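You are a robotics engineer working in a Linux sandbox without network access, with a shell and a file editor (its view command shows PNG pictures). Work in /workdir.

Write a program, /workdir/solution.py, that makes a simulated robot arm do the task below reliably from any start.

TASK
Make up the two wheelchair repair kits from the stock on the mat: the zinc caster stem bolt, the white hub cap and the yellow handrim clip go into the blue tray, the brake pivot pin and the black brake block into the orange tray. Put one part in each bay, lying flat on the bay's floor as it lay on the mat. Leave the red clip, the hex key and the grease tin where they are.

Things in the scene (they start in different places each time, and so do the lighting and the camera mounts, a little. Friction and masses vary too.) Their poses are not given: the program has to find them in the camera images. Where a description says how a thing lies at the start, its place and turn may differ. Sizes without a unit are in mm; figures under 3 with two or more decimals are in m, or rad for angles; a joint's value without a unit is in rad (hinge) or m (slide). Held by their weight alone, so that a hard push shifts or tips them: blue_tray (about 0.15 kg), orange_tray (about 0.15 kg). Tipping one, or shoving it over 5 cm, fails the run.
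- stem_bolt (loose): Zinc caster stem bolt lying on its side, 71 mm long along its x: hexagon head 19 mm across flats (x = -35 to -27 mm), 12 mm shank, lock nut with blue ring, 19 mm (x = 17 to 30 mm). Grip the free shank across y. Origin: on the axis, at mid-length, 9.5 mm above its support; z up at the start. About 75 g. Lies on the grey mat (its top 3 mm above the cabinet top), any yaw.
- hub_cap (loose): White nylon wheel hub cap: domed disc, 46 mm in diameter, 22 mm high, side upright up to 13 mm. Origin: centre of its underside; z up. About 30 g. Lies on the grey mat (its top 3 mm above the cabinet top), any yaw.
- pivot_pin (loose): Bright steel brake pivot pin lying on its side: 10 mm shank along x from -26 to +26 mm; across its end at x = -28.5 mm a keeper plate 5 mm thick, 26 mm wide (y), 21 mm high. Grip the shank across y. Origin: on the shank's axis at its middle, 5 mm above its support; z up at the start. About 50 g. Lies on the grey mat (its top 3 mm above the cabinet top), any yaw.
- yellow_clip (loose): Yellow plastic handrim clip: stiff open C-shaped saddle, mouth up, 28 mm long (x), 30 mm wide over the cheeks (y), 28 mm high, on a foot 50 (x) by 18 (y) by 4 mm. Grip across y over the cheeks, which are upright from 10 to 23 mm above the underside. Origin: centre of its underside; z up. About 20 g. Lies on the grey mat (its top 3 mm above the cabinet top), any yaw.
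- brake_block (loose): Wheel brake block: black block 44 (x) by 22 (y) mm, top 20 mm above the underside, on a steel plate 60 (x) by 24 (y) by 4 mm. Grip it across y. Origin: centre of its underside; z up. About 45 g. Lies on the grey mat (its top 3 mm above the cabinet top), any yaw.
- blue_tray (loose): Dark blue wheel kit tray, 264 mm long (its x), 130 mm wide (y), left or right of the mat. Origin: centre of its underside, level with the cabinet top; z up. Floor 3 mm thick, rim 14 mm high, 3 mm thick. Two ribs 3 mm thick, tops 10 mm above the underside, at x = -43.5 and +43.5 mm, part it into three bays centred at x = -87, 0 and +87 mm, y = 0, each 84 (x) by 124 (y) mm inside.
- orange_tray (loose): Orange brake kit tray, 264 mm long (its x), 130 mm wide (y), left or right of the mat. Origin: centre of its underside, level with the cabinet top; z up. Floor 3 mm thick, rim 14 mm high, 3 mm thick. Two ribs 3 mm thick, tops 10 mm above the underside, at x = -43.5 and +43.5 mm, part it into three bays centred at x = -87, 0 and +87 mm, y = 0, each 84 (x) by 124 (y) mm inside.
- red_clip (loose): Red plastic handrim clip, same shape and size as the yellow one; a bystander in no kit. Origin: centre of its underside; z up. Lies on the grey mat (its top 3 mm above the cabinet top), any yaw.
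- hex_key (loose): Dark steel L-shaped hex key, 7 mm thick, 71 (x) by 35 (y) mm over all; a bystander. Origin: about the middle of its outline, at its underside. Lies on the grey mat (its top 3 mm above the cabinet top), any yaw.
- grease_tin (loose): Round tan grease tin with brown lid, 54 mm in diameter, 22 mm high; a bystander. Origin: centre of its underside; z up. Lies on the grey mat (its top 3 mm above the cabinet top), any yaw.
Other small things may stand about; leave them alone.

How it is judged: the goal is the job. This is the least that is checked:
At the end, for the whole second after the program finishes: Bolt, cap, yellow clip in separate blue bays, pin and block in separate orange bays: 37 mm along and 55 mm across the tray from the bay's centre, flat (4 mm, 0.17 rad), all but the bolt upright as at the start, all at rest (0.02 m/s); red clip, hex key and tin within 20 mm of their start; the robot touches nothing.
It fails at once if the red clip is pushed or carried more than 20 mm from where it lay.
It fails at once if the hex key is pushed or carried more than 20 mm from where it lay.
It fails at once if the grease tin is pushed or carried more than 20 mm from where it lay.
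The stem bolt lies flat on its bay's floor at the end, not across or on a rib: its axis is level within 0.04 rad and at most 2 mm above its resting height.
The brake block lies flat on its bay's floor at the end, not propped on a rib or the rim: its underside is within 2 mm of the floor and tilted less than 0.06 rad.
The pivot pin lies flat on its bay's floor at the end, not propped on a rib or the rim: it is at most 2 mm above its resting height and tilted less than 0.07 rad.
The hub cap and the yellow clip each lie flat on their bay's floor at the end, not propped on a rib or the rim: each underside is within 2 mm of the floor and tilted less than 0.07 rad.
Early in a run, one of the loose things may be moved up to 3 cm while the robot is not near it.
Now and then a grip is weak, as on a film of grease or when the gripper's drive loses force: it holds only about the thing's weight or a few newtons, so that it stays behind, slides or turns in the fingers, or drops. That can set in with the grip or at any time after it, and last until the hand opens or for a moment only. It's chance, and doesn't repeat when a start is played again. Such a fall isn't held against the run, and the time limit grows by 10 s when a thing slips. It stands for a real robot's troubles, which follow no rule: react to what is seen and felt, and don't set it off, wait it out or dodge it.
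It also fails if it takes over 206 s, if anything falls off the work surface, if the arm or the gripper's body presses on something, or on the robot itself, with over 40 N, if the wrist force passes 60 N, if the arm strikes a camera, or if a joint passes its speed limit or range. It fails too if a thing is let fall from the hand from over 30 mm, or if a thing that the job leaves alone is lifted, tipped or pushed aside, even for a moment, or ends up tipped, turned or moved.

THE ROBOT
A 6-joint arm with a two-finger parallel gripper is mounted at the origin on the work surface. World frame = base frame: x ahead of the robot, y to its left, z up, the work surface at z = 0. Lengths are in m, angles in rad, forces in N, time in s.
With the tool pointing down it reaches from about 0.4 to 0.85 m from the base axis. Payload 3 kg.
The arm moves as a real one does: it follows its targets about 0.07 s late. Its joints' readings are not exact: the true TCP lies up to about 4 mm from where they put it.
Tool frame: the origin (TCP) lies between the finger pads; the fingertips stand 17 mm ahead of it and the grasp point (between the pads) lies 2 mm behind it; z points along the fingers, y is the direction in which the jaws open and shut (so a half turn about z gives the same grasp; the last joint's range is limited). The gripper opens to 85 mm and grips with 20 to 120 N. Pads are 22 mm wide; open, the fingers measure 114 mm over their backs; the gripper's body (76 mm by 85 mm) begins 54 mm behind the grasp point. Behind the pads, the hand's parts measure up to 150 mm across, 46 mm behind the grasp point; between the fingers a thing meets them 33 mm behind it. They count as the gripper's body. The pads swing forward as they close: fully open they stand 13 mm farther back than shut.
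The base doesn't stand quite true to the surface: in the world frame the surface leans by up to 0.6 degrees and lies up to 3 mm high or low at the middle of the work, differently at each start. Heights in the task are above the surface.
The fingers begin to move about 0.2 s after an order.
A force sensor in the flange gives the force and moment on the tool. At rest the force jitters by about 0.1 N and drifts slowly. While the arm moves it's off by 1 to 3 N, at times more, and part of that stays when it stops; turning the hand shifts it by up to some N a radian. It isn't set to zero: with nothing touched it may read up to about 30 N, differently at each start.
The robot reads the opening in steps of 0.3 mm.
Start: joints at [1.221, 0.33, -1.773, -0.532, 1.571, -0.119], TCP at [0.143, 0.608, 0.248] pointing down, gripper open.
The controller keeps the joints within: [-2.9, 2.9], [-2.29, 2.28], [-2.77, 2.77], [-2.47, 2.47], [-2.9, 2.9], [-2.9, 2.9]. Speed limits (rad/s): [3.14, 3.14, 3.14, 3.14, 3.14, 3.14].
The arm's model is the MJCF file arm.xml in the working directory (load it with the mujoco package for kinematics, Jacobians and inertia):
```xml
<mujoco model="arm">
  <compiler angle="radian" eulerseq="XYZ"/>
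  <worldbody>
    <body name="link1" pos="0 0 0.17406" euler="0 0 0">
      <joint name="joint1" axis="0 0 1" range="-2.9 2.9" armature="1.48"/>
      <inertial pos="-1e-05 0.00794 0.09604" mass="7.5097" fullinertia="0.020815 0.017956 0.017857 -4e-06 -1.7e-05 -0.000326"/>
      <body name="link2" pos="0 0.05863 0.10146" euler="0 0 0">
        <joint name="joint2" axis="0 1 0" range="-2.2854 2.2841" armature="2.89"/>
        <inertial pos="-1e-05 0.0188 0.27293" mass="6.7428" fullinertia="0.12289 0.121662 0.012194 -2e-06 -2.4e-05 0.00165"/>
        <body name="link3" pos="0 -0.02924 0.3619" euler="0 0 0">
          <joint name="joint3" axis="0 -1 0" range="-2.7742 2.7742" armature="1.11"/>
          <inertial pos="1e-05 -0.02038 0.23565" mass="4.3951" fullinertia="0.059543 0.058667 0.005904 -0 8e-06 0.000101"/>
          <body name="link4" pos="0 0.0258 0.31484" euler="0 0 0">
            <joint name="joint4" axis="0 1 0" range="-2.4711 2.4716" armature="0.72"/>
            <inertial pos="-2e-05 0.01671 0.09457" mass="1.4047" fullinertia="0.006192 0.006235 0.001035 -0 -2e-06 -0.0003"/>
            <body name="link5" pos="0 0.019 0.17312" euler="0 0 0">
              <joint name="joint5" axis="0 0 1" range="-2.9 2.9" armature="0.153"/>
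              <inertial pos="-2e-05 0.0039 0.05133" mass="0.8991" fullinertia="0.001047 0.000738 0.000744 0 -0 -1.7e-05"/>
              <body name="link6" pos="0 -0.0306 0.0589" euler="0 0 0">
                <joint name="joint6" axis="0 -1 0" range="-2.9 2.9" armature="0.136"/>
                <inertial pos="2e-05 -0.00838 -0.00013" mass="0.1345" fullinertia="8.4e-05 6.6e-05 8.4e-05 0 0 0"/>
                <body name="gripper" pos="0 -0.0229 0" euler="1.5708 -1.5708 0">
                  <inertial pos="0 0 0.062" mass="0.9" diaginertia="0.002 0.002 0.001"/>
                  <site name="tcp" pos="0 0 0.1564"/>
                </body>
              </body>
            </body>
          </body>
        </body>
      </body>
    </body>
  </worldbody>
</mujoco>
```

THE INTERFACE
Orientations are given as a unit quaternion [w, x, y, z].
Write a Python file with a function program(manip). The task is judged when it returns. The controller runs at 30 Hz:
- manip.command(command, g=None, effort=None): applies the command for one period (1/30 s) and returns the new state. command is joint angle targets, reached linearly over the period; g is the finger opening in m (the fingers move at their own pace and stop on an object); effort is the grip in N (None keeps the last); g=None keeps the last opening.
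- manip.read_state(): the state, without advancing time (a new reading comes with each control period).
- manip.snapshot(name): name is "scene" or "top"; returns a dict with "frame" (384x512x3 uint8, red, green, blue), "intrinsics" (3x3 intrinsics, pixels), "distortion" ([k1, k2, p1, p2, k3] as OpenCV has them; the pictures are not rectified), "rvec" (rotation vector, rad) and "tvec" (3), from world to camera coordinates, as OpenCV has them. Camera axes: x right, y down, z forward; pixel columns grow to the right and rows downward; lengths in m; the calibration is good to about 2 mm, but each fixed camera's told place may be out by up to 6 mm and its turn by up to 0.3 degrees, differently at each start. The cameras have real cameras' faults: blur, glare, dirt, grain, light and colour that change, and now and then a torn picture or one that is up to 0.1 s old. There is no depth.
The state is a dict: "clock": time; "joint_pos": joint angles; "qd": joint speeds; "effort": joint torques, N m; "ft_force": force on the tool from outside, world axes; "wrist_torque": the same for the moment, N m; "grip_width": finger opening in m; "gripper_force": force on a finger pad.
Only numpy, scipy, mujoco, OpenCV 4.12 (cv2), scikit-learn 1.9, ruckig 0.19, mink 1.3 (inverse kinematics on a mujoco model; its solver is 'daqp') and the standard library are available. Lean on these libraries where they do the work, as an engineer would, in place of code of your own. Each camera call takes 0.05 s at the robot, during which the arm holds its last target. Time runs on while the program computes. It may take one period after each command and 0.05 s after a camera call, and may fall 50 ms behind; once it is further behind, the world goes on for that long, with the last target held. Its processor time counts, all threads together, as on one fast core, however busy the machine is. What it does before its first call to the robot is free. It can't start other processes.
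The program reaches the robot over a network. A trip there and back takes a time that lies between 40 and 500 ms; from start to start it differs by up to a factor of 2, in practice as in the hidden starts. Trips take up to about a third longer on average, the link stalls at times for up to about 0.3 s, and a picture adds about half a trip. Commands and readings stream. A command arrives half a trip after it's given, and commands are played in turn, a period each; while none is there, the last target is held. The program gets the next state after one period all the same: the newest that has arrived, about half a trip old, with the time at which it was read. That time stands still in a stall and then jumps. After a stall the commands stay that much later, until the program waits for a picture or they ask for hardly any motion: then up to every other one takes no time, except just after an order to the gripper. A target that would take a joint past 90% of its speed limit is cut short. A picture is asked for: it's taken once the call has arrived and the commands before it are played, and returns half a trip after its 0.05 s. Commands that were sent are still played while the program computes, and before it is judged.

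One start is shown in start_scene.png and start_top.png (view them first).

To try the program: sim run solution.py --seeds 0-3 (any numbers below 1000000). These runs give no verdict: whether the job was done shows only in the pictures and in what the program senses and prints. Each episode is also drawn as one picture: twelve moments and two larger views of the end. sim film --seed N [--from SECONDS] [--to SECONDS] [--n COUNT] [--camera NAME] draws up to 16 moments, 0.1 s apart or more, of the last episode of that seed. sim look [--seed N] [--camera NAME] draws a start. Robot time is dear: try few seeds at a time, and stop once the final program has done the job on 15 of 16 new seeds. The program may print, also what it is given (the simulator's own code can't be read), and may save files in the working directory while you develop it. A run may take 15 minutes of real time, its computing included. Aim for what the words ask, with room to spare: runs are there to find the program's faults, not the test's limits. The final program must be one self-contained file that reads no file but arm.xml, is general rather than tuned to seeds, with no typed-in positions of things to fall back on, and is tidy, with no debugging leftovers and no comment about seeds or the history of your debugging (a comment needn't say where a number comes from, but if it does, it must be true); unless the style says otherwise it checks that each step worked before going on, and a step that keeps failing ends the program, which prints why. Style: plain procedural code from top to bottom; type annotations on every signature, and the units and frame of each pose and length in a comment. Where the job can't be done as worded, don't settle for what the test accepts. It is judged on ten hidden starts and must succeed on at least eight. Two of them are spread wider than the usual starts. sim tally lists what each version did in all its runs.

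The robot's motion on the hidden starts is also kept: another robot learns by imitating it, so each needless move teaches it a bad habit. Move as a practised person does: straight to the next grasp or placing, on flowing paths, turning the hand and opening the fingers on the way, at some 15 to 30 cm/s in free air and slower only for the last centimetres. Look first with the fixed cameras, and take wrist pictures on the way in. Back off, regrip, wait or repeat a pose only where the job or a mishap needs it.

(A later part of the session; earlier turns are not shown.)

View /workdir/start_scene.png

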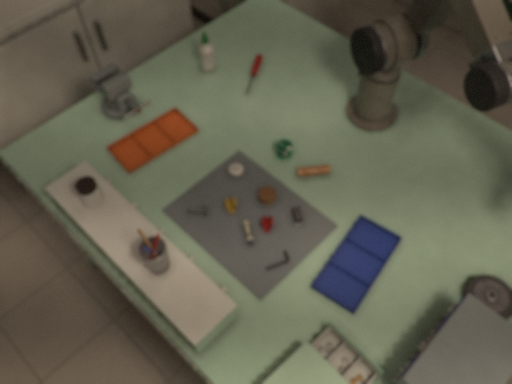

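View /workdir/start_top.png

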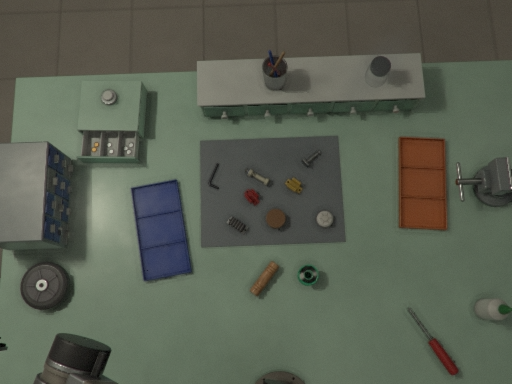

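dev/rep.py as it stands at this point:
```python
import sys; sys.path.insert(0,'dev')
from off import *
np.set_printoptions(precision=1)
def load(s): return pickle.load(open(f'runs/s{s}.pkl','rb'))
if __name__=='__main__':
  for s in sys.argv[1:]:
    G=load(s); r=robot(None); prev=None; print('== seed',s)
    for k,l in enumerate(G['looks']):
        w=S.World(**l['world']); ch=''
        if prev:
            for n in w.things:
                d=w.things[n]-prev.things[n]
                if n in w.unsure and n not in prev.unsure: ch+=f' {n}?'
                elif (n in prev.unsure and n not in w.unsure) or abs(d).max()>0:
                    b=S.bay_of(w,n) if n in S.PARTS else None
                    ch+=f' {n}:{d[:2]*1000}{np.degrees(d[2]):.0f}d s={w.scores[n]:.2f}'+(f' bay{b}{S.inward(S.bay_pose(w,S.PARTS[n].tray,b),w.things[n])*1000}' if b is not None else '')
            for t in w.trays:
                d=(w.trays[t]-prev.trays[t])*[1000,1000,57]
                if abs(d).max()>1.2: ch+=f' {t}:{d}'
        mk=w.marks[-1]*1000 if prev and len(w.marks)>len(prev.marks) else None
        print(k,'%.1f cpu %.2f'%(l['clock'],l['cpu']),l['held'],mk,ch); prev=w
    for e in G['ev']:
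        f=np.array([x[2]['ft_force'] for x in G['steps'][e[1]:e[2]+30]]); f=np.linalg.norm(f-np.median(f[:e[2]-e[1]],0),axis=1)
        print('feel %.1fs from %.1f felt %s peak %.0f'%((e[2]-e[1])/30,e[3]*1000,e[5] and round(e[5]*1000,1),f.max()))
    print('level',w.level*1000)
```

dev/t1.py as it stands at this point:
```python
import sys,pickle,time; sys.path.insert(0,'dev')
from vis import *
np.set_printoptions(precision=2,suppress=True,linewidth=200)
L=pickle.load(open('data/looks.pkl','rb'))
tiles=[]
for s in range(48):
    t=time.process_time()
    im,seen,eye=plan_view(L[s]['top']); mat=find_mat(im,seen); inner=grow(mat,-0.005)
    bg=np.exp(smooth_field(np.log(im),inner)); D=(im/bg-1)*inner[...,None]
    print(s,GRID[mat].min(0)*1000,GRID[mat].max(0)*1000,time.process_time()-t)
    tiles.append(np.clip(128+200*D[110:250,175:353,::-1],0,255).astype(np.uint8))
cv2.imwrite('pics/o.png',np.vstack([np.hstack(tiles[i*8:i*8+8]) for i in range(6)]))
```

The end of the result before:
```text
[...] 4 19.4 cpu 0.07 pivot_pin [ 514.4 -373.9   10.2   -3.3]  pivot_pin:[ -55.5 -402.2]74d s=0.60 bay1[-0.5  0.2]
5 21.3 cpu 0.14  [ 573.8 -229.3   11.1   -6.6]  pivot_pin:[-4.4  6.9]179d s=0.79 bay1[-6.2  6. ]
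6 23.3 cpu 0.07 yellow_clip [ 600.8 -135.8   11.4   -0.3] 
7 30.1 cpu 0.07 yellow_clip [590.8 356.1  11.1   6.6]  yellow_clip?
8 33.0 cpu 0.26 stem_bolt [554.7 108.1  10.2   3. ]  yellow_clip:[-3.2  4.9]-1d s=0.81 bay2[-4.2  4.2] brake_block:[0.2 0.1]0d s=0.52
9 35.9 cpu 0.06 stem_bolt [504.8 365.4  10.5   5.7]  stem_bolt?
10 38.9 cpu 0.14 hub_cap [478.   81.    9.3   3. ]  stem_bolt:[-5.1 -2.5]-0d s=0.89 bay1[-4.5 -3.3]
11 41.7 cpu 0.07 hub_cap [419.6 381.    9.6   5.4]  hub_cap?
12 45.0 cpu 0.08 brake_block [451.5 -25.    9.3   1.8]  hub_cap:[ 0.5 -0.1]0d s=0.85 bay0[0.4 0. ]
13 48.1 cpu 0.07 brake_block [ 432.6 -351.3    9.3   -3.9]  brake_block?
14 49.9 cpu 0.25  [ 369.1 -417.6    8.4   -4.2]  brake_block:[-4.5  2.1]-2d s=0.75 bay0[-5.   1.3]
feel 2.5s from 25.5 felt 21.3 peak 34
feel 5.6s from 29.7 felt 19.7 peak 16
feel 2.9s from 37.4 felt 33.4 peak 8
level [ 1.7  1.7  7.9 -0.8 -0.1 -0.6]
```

View /workdir/pics/film_6_1.png

```bash
cd /workdir; cat > dev/trace.py <<'E'
import sys; sys.path.insert(0,'dev')
from rep import *
G=load(sys.argv[1]); r=robot(None); a,b=float(sys.argv[2]),float(sys.argv[3]); k=int(sys.argv[4]) if len(sys.argv)>4 else 1
L={l['i'] for l in G['looks']}
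for i,(q,g,st) in enumerate(G['steps']):
    if a<=st['clock']<=b:
        if i in L: print('--look')
        if i%k==0: print('%.2f'%st['clock'],S.hand_at(r,q)*[1000,1000,1000,57.3],S.hand_at(r,st['joint_pos'])[:3]*1000,st['ft_force'],g and round(g*1000),'w%.1f f%.1f'%(st['grip_width']*1000,st['gripper_force']))
E
python dev/trace.py 2 7.2 11.5 2; python dev/trace.py 2 17.6 20.5 1; python dev/trace.py 1 39 42 2; cat > dev/frames.py <<'E'
import sys; sys.path.insert(0,'dev')
from rep import *
G=load(sys.argv[1]); ks=[int(k) for k in sys.argv[2:]]; ims=[]
for k in ks:
    l=G['looks'][k]; ims.append(draw(l['shot'],S.World(**l['world']))[:,60:-60].copy()); cv2.putText(ims[-1],f"{k} t={l['clock']:.1f}",(10,30),0,1,(0,0,255),2)
if len(ims)%2: ims.append(ims[0]*0)
cv2.imwrite('pics/o.png',np.vstack([np.hstack(ims[i:i+2]) for i in range(0,len(ims),2)]))
E
python dev/frames.py 2 0 1 3 4 5 14
```

View /workdir/pics/o.png

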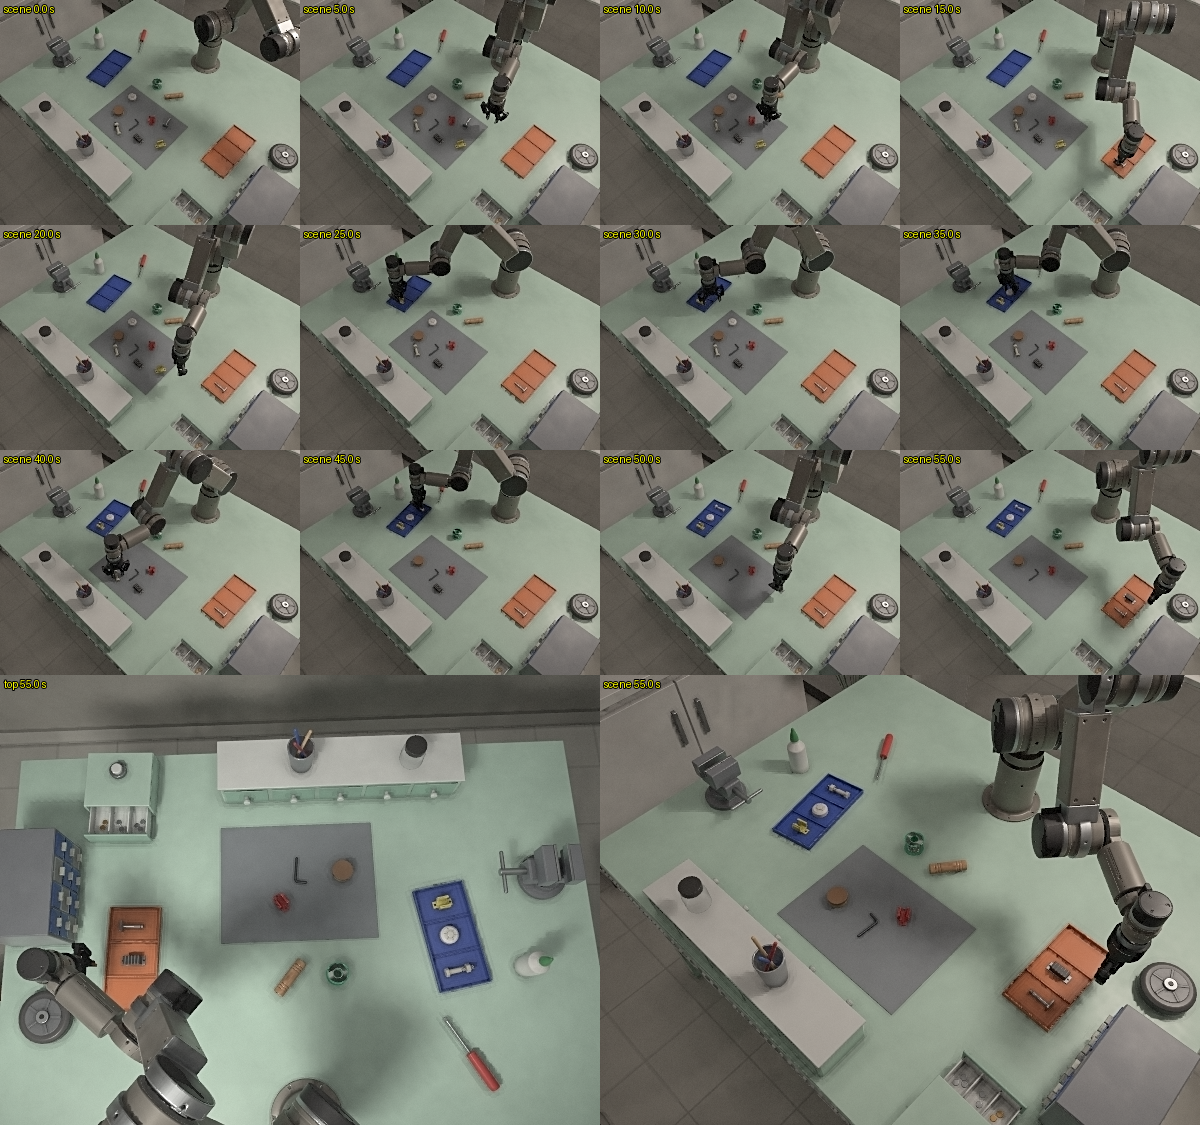

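```text
7.26 [566.9  31.8  22.2   5.5] [566.9  31.2  23.1] [-2.3 -3.5 -8.5] None w34.0 f0.0
7.33 [566.9  31.8  22.1   5.5] [566.9  31.2  23. ] [-2.3 -3.3 -8.4] None w34.0 f0.0
7.39 [566.9  31.8  22.    5.5] [566.9  31.2  22.9] [-2.5 -3.1 -8.4] None w34.0 f0.0
7.44 [566.9  31.8  21.8   5.5] [566.9  31.2  22.8] [-2.2 -3.3 -8.3] None w34.0 f0.0
7.50 [566.9  31.8  21.7   5.5] [566.9  31.2  22.6] [-2.4 -3.2 -8.4] None w34.0 f0.0
7.57 [566.9  31.8  21.5   5.5] [566.9  31.2  22.5] [-2.6 -3.1 -8.4] None w34.0 f0.0
7.68 [566.9  31.8  21.4   5.5] [566.9  31.2  22.3] [-2.3 -3.8 -8.6] None w34.0 f0.0
7.75 [566.9  31.8  21.2   5.5] [566.9  31.2  22.1] [-2.5 -3.2 -9. ] None w34.0 f0.0
7.82 [566.9  31.8  21.    5.5] [566.9  31.2  22. ] [-2.2 -3.  -8.7] None w34.0 f0.0
7.89 [566.9  31.8  20.9   5.5] [566.9  31.2  21.9] [-2.2 -3.5 -8.9] None w34.0 f0.0
7.96 [566.9  31.8  20.9   5.5] [566.9  31.2  21.8] [-2.2 -3.3 -8.5] None w34.0 f0.0
8.03 [566.9  31.8  20.8   5.5] [567.   31.2  21.7] [-2.1 -3.4 -8.4] None w34.0 f0.0
8.09 [566.9  31.8  20.6   5.5] [566.9  31.2  21.5] [-2.3 -2.9 -8.1] None w34.0 f0.0
8.14 [566.9  31.8  20.5   5.5] [566.9  31.2  21.4] [-2.3 -3.  -8.3] None w34.0 f0.0
8.21 [566.9  31.8  20.3   5.5] [567.   31.2  21.3] [-6.  -3.1 -3.8] None w34.0 f2.4
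8.27 [566.9  31.8  20.3   5.5] [567.   31.2  21.3] [-10.6  -2.8   1. ] None w34.0 f4.8
8.33 [566.9  31.8  20.6   5.5] [567.   31.2  21.2] [-14.   -3.2   4. ] 0.0 w34.0 f6.4
8.42 [566.9  31.8  22.1   5.5] [567.   31.2  21.2] [-17.3  -3.    8.5] 0.0 w34.0 f8.6
8.48 [566.9  31.8  23.6   5.5] [567.1  31.2  21.2] [-22.   -3.5  13.8] 0.0 w34.0 f11.2
8.54 [566.9  31.8  23.9   5.5] [567.1  31.2  21.2] [-24.8  -3.5  16.5] 0.0 w34.0 f12.5
--look
9.27 [566.9  31.8  24.2   5.5] [567.9  31.9  22.4] [-3.2 -3.8  9.9] None w9.0 f24.7
9.33 [566.9  31.8  26.3   5.5] [567.9  31.9  22.4] [-3.4 -3.9  9.4] None w9.0 f24.7
9.40 [566.9  31.8  31.9   5.5] [567.9  31.9  22.4] [-3.2 -3.8  9.7] None w9.0 f24.7
9.44 [566.9  31.8  41.    5.5] [567.9  31.9  22.4] [-3.2 -3.9  9.6] None w9.0 f24.7
9.51 [566.9  31.6  51.9   5.5] [567.9  31.9  22.4] [-3.  -3.9  9.9] None w9.0 f24.7
9.58 [566.7  29.9  62.8   5.8] [567.9  31.9  22.4] [-3.  -3.8  9.6] None w9.0 f24.7
9.62 [566.1  25.3  71.8   6.7] [567.9  31.9  22.4] [-3.2 -3.8  9.5] None w9.0 f24.7
9.70 [565.1  16.9  77.4   8.2] [567.9  31.9  22.5] [-2.  -2.1 -1.2] None w9.0 f20.9
9.77 [563.6   4.5  79.5  10.5] [567.5  31.9  23. ] [ -2.2  -3.5 -10.9] None w9.0 f19.5
9.84 [561.7 -11.2  79.8  13.3] [568.2  31.8  28.5] [ -2.   -3.7 -11.2] None w9.0 f19.5
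9.91 [559.5 -29.   79.8  16.6] [569.7  31.7  37.6] [-1.3 -4.4 -7.6] None w9.0 f19.5
9.99 [557.2 -47.4  79.8  19.9] [570.   31.7  45.9] [ -2.5  -2.8 -10. ] None w9.0 f19.5
10.06 [555.  -65.9  79.8  23.3] [569.9  31.7  56.3] [-1.7 -3.4 -8.6] None w9.0 f19.5
10.12 [552.8 -84.3  79.8  26.6] [569.8  31.6  65.8] [ -1.3  -2.8 -10.2] None w9.0 f19.5
10.18 [ 550.5 -102.7   79.8   30. ] [569.3  27.6  74.4] [-2.7 -3.1 -9.2] None w9.0 f19.5
10.27 [ 548.3 -121.2   79.8   33.4] [568.   15.9  80. ] [-0.9 -2.8 -8.6] None w9.0 f19.5
10.32 [ 546.  -139.6   79.8   36.7] [566.8   5.8  81. ] [-1.1 -2.6 -9.9] None w9.0 f19.5
10.38 [ 543.8 -158.1   79.8   40.1] [564.3 -10.5  80.5] [-2.3 -1.6 -8.7] None w9.0 f19.5
10.45 [ 541.5 -176.5   79.8   43.4] [561.6 -28.4  79.7] [-2.1 -2.6 -9.5] None w9.0 f19.5
10.45 [ 539.3 -194.9   79.8   46.8] [561.6 -28.4  79.7] [-2.1 -2.6 -9.5] None w9.0 f19.5
10.52 [ 537.  -213.4   79.8   50.2] [559.2 -46.9  79.3] [-0.6 -1.9 -9.4] None w9.0 f19.5
10.65 [ 534.8 -231.8   79.8   53.5] [554.5 -83.9  79.1] [  0.3  -2.1 -10.5] None w9.0 f19.5
10.71 [ 532.5 -250.2   79.8   56.9] [551.8 -99.8  79.1] [ 0.5 -1.  -9.5] None w9.0 f19.5
10.77 [ 530.3 -268.7   79.8   60.2] [ 549.  -115.7   79.3] [ -1.   -1.8 -10.3] None w9.0 f19.5
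10.83 [ 528.  -287.1   79.8   63.6] [ 547.6 -134.3   81.2] [-1.3 -4.5 -8.7] None w9.0 f19.5
10.89 [ 525.8 -305.6   79.8   67. ] [ 546.1 -150.6   82.4] [-1.1 -2.9 -6.9] None w9.0 f19.5
10.96 [ 523.5 -323.8   79.8   70.3] [ 544.2 -169.1   82.8] [-0.2 -3.3 -7.7] None w9.0 f19.5
11.06 [ 521.5 -340.8   79.8   73.4] [ 541.  -196.9   83. ] [-1.1 -2.9 -8.6] None w9.0 f19.5
11.12 [ 519.8 -355.    79.8   76. ] [ 539.  -215.4   83. ] [-1.3 -2.  -8.6] None w9.0 f19.5
11.19 [ 518.5 -365.4   79.8   77.9] [ 536.9 -233.8   83. ] [-1.3 -2.9 -8. ] None w9.0 f19.5
11.24 [ 517.7 -371.8   79.8   79. ] [ 535.3 -247.7   83. ] [-0.9 -3.1 -8.8] None w9.0 f19.5
11.31 [ 517.3 -374.8   79.8   79.6] [ 533.3 -266.2   83.1] [-1.6 -3.3 -9.1] None w9.0 f19.5
11.40 [ 517.2 -375.6   79.8   79.7] [ 530.4 -291.6   83.1] [-0.4 -3.1 -8.4] None w9.0 f19.5
17.60 [ 514.4 -373.9   19.9   79.9] [ 514.3 -373.8   20.5] [ 0.1 -2.5 -9.5] None w9.0 f19.5
17.63 [ 514.4 -373.9   19.8   79.9] [ 514.3 -373.8   20.5] [-0.1 -2.6 -9.8] None w9.0 f19.5
17.66 [ 514.4 -373.9   19.7   79.9] [ 514.3 -373.8   20.5] [-0.1 -2.5 -9.7] None w9.0 f19.5
17.69 [ 514.4 -373.9   19.6   79.9] [ 514.3 -373.8   20.5] [-0.1 -2.6 -9.6] None w9.0 f19.5
17.73 [ 514.4 -373.9   19.5   79.9] [ 514.3 -373.8   20.5] [-0.3 -2.4 -9.5] None w9.0 f19.5
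17.76 [ 514.4 -373.9   19.5   79.9] [ 514.3 -373.8   20.5] [ 0.4 -2.3 -9.4] None w9.0 f19.5
17.83 [ 514.4 -373.9   19.5   79.9] [ 514.3 -373.8   20.5] [ 0.  -2.3 -9.7] None w9.0 f19.5
17.87 [ 514.4 -373.9   19.5   79.9] [ 514.3 -373.8   20.5] [ 0.4 -2.2 -9.6] None w9.0 f19.5
17.91 [ 514.4 -373.9   19.5   79.9] [ 514.3 -373.8   20.5] [-0.3 -2.4 -9.2] None w9.0 f19.5
17.94 [ 514.4 -373.9   19.5   79.9] [ 514.4 -373.9   20.4] [-0.2 -2.6 -9.7] None w9.0 f19.5
17.98 [ 514.4 -373.9   19.4   79.9] [ 514.5 -374.    20.3] [-0.2 -2.6 -8.9] None w9.0 f19.5
18.01 [ 514.4 -373.9   19.3   79.9] [ 514.6 -374.    20.2] [-0.1 -2.4 -9.2] None w9.0 f19.5
18.04 [ 514.4 -373.9   19.2   79.9] [ 514.6 -374.    20.1] [-0.3 -2.9 -9.2] None w9.0 f19.5
18.07 [ 514.4 -373.9   19.1   79.9] [ 514.5 -374.    19.9] [ 0.2 -2.3 -9. ] None w9.0 f19.5
18.11 [ 514.4 -373.9   19.    79.9] [ 514.5 -374.    19.8] [-0.  -2.1 -7.5] None w9.0 f20.5
18.14 [ 514.4 -373.9   18.9   79.9] [ 514.6 -374.    19.8] [-0.6 -1.6 -6.6] None w9.0 f20.9
18.17 [ 514.4 -373.9   18.8   79.9] [ 514.6 -374.1   19.8] [-0.6 -1.6 -5.5] None w9.0 f21.5
18.20 [ 514.4 -373.9   18.8   79.9] [ 514.6 -374.1   19.8] [-1.  -1.5 -5.2] None w9.0 f21.6
18.23 [ 514.4 -373.9   18.8   79.9] [ 514.6 -374.1   19.8] [-0.8 -1.4 -4.8] None w9.0 f21.7
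18.27 [ 514.4 -373.9   18.8   79.9] [ 514.6 -374.1   19.8] [-1.2 -1.2 -5. ] None w9.0 f21.7
18.29 [ 514.4 -373.9   18.8   79.9] [ 514.6 -374.1   19.8] [-0.8 -1.4 -5. ] None w9.0 f21.7
18.32 [ 514.4 -373.9   18.8   79.9] [ 514.6 -374.1   19.8] [-0.9 -1.3 -4.8] None w9.0 f21.7
18.36 [ 514.4 -373.9   18.8   79.9] [ 514.6 -374.1   19.8] [-0.9 -1.4 -4.7] None w9.0 f21.7
18.39 [ 514.4 -373.9   18.8   79.9] [ 514.6 -374.1   19.8] [-0.9 -1.  -5.2] None w9.0 f21.7
18.43 [ 514.4 -373.9   18.8   79.9] [ 514.6 -374.1   19.8] [-1.1 -1.4 -5. ] None w9.0 f21.7
18.46 [ 514.4 -373.9   18.8   79.9] [ 514.6 -374.1   19.8] [-0.6 -1.5 -4.9] None w9.0 f21.7
18.49 [ 514.4 -373.9   18.8   79.9] [ 514.7 -374.1   19.8] [-1.1 -1.2 -2.1] None w9.0 f23.0
18.52 [ 514.4 -373.9   18.8   79.9] [ 514.7 -374.1   19.7] [-1.7 -0.2  0.3] None w9.0 f24.7
18.56 [ 514.4 -373.9   18.8   79.9] [ 514.8 -374.2   19.7] [-2.4  0.1  3.2] 20 w9.0 f26.2
18.59 [ 514.4 -373.9   19.    79.9] [ 514.8 -374.2   19.7] [-2.6  0.3  4.9] 20 w9.0 f27.0
18.62 [ 514.4 -373.9   19.5   79.9] [ 514.8 -374.3   19.7] [-2.5  0.2  5.9] 20 w9.0 f27.5
18.66 [ 514.4 -373.9   20.    79.9] [ 514.9 -374.3   19.7] [-2.8  0.6  6.1] 20 w9.0 f27.6
18.70 [ 514.4 -373.9   20.2   79.9] [ 514.9 -374.3   19.7] [-3.   0.3  6.3] 20 w9.0 f27.7
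18.73 [ 514.4 -373.9   20.2   79.9] [ 514.9 -374.3   19.7] [-2.8  0.7  6.1] 20 w9.0 f27.7
--look
19.38 [ 514.4 -373.9   20.3   79.9] [ 514.8 -374.2   19.6] [ 0.2 -2.  -8.6] None w19.9 f0.1
19.42 [ 514.4 -373.9   20.5   79.9] [ 514.8 -374.2   19.6] [-0.  -1.8 -8.6] None w19.9 f0.1
19.45 [ 514.4 -373.9   21.3   79.9] [ 514.8 -374.2   19.6] [ 0.2 -1.8 -8.3] None w19.9 f0.1
19.47 [ 514.4 -373.9   22.7   79.9] [ 514.8 -374.2   19.6] [ 0.2 -1.8 -8.2] None w19.9 f0.1
19.50 [ 514.4 -373.9   25.    79.9] [ 514.8 -374.2   19.6] [ 0.1 -1.9 -8.5] None w19.9 f0.1
19.53 [ 514.4 -373.9   28.3   79.9] [ 514.8 -374.2   19.6] [ 0.3 -1.8 -8.6] None w19.9 f0.1
19.57 [ 514.4 -373.9   32.6   79.9] [ 514.8 -374.2   19.6] [ 0.9 -2.6 -4.7] None w19.9 f2.1
19.60 [ 514.4 -373.9   37.5   79.9] [ 514.8 -374.2   19.5] [ 1.5 -3.4  0.1] None w19.9 f4.3
19.63 [ 514.5 -373.7   42.8   79.8] [ 514.8 -374.2   19.5] [ 1.7 -3.6  0.2] None w19.9 f4.3
19.67 [ 514.7 -373.2   48.5   79.7] [ 514.8 -374.2   19.5] [ 1.5 -3.7  0.3] 54 w19.9 f4.3
19.70 [ 515.2 -372.1   54.1   79.4] [ 514.8 -374.2   19.5] [ 1.6 -3.6 -0. ] 54 w19.9 f4.3
19.73 [ 515.8 -370.5   59.4   78.9] [ 514.8 -374.2   19.5] [ 1.5 -3.7  0.1] 54 w19.9 f4.3
19.75 [ 516.8 -368.    64.4   78.2] [ 514.8 -374.2   19.5] [ 1.4 -3.6  0.1] 54 w19.9 f4.3
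19.78 [ 518.2 -364.7   68.6   77.3] [ 514.8 -374.2   19.5] [ 1.3 -3.5  0.1] 54 w19.9 f4.3
19.82 [ 520.  -360.4   71.9   76.1] [ 514.8 -374.2   19.5] [ 1.5 -3.6  0. ] 54 w19.9 f4.3
19.85 [ 522.1 -355.3   74.2   74.7] [ 514.8 -374.2   19.5] [ 1.6 -3.9  0.2] 54 w19.9 f4.3
19.90 [ 524.6 -349.2   75.6   73. ] [ 514.5 -373.9   19.7] [-0.6 -1.3 -9.9] 54 w19.9 f0.0
19.93 [ 527.4 -342.4   76.4   71.1] [ 514.4 -373.9   20.8] [  0.   -2.1 -10.7] 54 w19.9 f0.0
19.97 [ 530.5 -334.9   76.6   69. ] [ 514.6 -374.1   23.4] [ -0.4  -1.6 -11.9] 54 w19.9 f0.0
20.02 [ 533.8 -326.9   76.7   66.7] [ 515.5 -374.9   30.9] [-0.5 -2.3 -9.4] 54 w19.9 f0.0
20.06 [ 537.2 -318.6   76.7   64.4] [ 516.1 -375.4   36.4] [-0.6 -2.2 -9.2] 54 w19.9 f0.0
20.09 [ 540.7 -310.1   76.7   62.1] [ 516.4 -375.7   42.2] [-0.1 -1.8 -9.2] 54 w19.9 f0.0
20.12 [ 544.1 -301.6   76.7   59.7] [ 516.5 -375.8   46.4] [ 0.7 -2.1 -9.2] 54 w19.9 f0.0
20.14 [ 547.6 -293.1   76.7   57.3] [ 516.4 -375.7   50.7] [ 0.6 -1.8 -9. ] 54 w19.9 f0.0
20.18 [ 551.1 -284.7   76.7   54.9] [ 516.2 -375.5   56.3] [ 0.8 -2.5 -9.8] 54 w19.9 f0.0
20.21 [ 554.5 -276.3   76.7   52.6] [ 516.4 -374.7   61.7] [-0.2 -2.3 -9.2] 54 w19.9 f0.0
20.24 [ 557.8 -268.4   76.7   50.4] [ 517.2 -372.8   66.5] [ 0.1 -2.1 -8. ] 54 w19.9 f0.0
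20.29 [ 560.9 -260.9   76.7   48.3] [ 518.3 -370.5   70.4] [-0.3 -4.  -9.3] 54 w26.0 f0.0
20.32 [ 563.7 -254.    76.7   46.4] [ 518.9 -367.9   72.2] [-0.3 -5.2 -9. ] 54 w30.8 f0.0
20.36 [ 566.2 -248.    76.7   44.7] [ 520.4 -363.7   74.3] [-1.3 -4.4 -9.5] 54 w35.6 f0.0
20.39 [ 568.3 -242.8   76.7   43.3] [ 522.7 -358.4   76.1] [-0.4 -3.2 -9.1] 54 w40.8 f0.0
20.43 [ 570.1 -238.6   76.7   42.1] [ 525.4 -352.1   77.3] [-1.1 -4.  -7.7] 54 w45.6 f0.0
20.46 [ 571.4 -235.2   76.7   41.1] [ 528.2 -344.8   77.5] [-0.8 -2.1 -7.4] 54 w50.7 f0.0
20.49 [ 572.4 -232.7   76.7   40.4] [ 531.  -336.7   77.2] [-0.7 -1.6 -8.9] 54 w53.6 f0.0
39.17 [655.4 -62.9  20.9  60.4] [655.4 -62.9  21. ] [-0.1 -6.1 -2.3] None w36.0 f0.0
39.24 [655.4 -62.9  20.7  60.4] [655.4 -62.9  21. ] [ 0.  -6.1 -1.9] None w36.0 f0.0
39.31 [655.4 -62.9  20.5  60.4] [655.4 -62.9  21. ] [ 0.3 -6.3 -2. ] None w36.0 f0.0
39.37 [655.4 -62.9  20.3  60.4] [655.4 -62.9  21. ] [ 0.3 -6.6 -1.9] None w36.0 f0.0
39.37 [655.4 -62.9  20.1  60.4] [655.4 -62.9  21. ] [ 0.3 -6.6 -1.9] None w36.0 f0.0
39.43 [655.4 -62.9  20.   60.4] [655.4 -62.9  21. ] [ 0.5 -6.1 -1.8] None w36.0 f0.0
39.50 [655.4 -62.9  20.   60.4] [655.4 -62.9  21. ] [-0.2 -6.5 -2.1] None w36.0 f0.0
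39.64 [655.4 -62.9  20.   60.4] [655.4 -62.9  21. ] [ 0.  -6.5 -2. ] None w36.0 f0.0
39.65 [655.4 -62.9  20.   60.4] [655.4 -62.9  21. ] [ 0.3 -6.4 -2. ] None w36.0 f0.0
39.72 [655.4 -62.9  20.   60.4] [655.4 -62.9  20.7] [ 0.2 -6.1 -1.9] None w36.0 f0.0
39.78 [655.4 -62.9  19.8  60.4] [655.3 -62.9  20.3] [-0.2 -6.2 -2.2] None w36.0 f0.1
39.85 [655.4 -62.9  19.6  60.4] [655.4 -62.9  20.3] [-3.5 -5.8  3.5] None w36.0 f3.1
39.94 [655.4 -62.9  19.4  60.4] [655.4 -62.9  20.2] [-8.7 -5.4  8.9] None w36.0 f5.6
40.01 [655.4 -62.9  19.3  60.4] [655.4 -62.9  20.2] [-8.9 -5.3  8.8] 0.0 w36.0 f5.6
40.10 [655.4 -62.9  20.4  60.4] [655.4 -62.9  20.2] [-8.7 -5.5  9.2] 0.0 w36.0 f5.6
40.17 [655.4 -62.9  22.8  60.4] [655.4 -62.9  20.2] [-8.6 -5.2  8.9] 0.0 w36.0 f5.6
40.25 [655.4 -62.9  24.7  60.4] [655.4 -62.9  20.2] [-8.5 -5.3  9. ] 0.0 w36.0 f5.6
40.32 [655.4 -62.9  25.1  60.4] [655.4 -62.9  20.2] [-8.8 -5.4  9.2] 0.0 w36.0 f5.6
--look
41.04 [655.4 -62.9  25.4  60.4] [656.2 -63.1  24.6] [ 0.2 -6.3 -3.4] None w10.9 f23.4
41.11 [655.4 -62.9  27.7  60.4] [656.3 -63.1  25. ] [-0.2 -6.6 -3.8] None w11.2 f14.2
41.17 [655.4 -62.9  33.7  60.4] [656.3 -63.1  25.3] [ 0.3 -6.8 -3.9] None w11.2 f13.2
41.24 [655.4 -62.9  43.1  60.4] [656.4 -63.1  25.5] [-0.1 -6.7 -4. ] None w11.2 f13.1
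41.31 [654.8 -63.5  53.9  60.5] [656.4 -63.1  25.6] [ 0.3 -6.5 -3.7] None w11.2 f13.0
41.39 [652.7 -65.6  64.3  60.8] [656.4 -63.1  25.7] [-0.3 -6.4 -3.7] None w11.2 f13.0
41.46 [648.1 -70.1  72.2  61.3] [656.4 -63.1  25.8] [-0.3 -6.6 -3. ] None w11.2 f13.0
41.46 [640.8 -77.5  76.2  62.2] [656.4 -63.1  25.8] [-0.3 -6.6 -3. ] None w11.2 f13.0
41.60 [630.7 -87.6  77.3  63.4] [656.4 -63.1  29.2] [ 0.2 -7.2 -5.2] None w11.2 f13.0
41.61 [618.6 -99.7  77.3  64.9] [656.3 -63.1  29.8] [-0.1 -6.8 -5. ] None w11.2 f13.0
41.67 [ 605.7 -112.6   77.3   66.5] [655.9 -63.   36.3] [-0.8 -6.3 -5.9] None w11.2 f13.0
41.80 [ 592.6 -125.8   77.3   68.1] [656.2 -63.1  50.6] [ 0.  -7.3 -4.9] None w11.2 f12.9
41.87 [ 579.4 -138.9   77.3   69.7] [654.4 -62.7  58.2] [ 0.2 -7.7 -4.1] None w11.2 f12.7
41.94 [ 566.3 -152.    77.3   71.3] [651.5 -63.3  69. ] [ 0.8 -4.7 -2.7] None w11.2 f12.6
```

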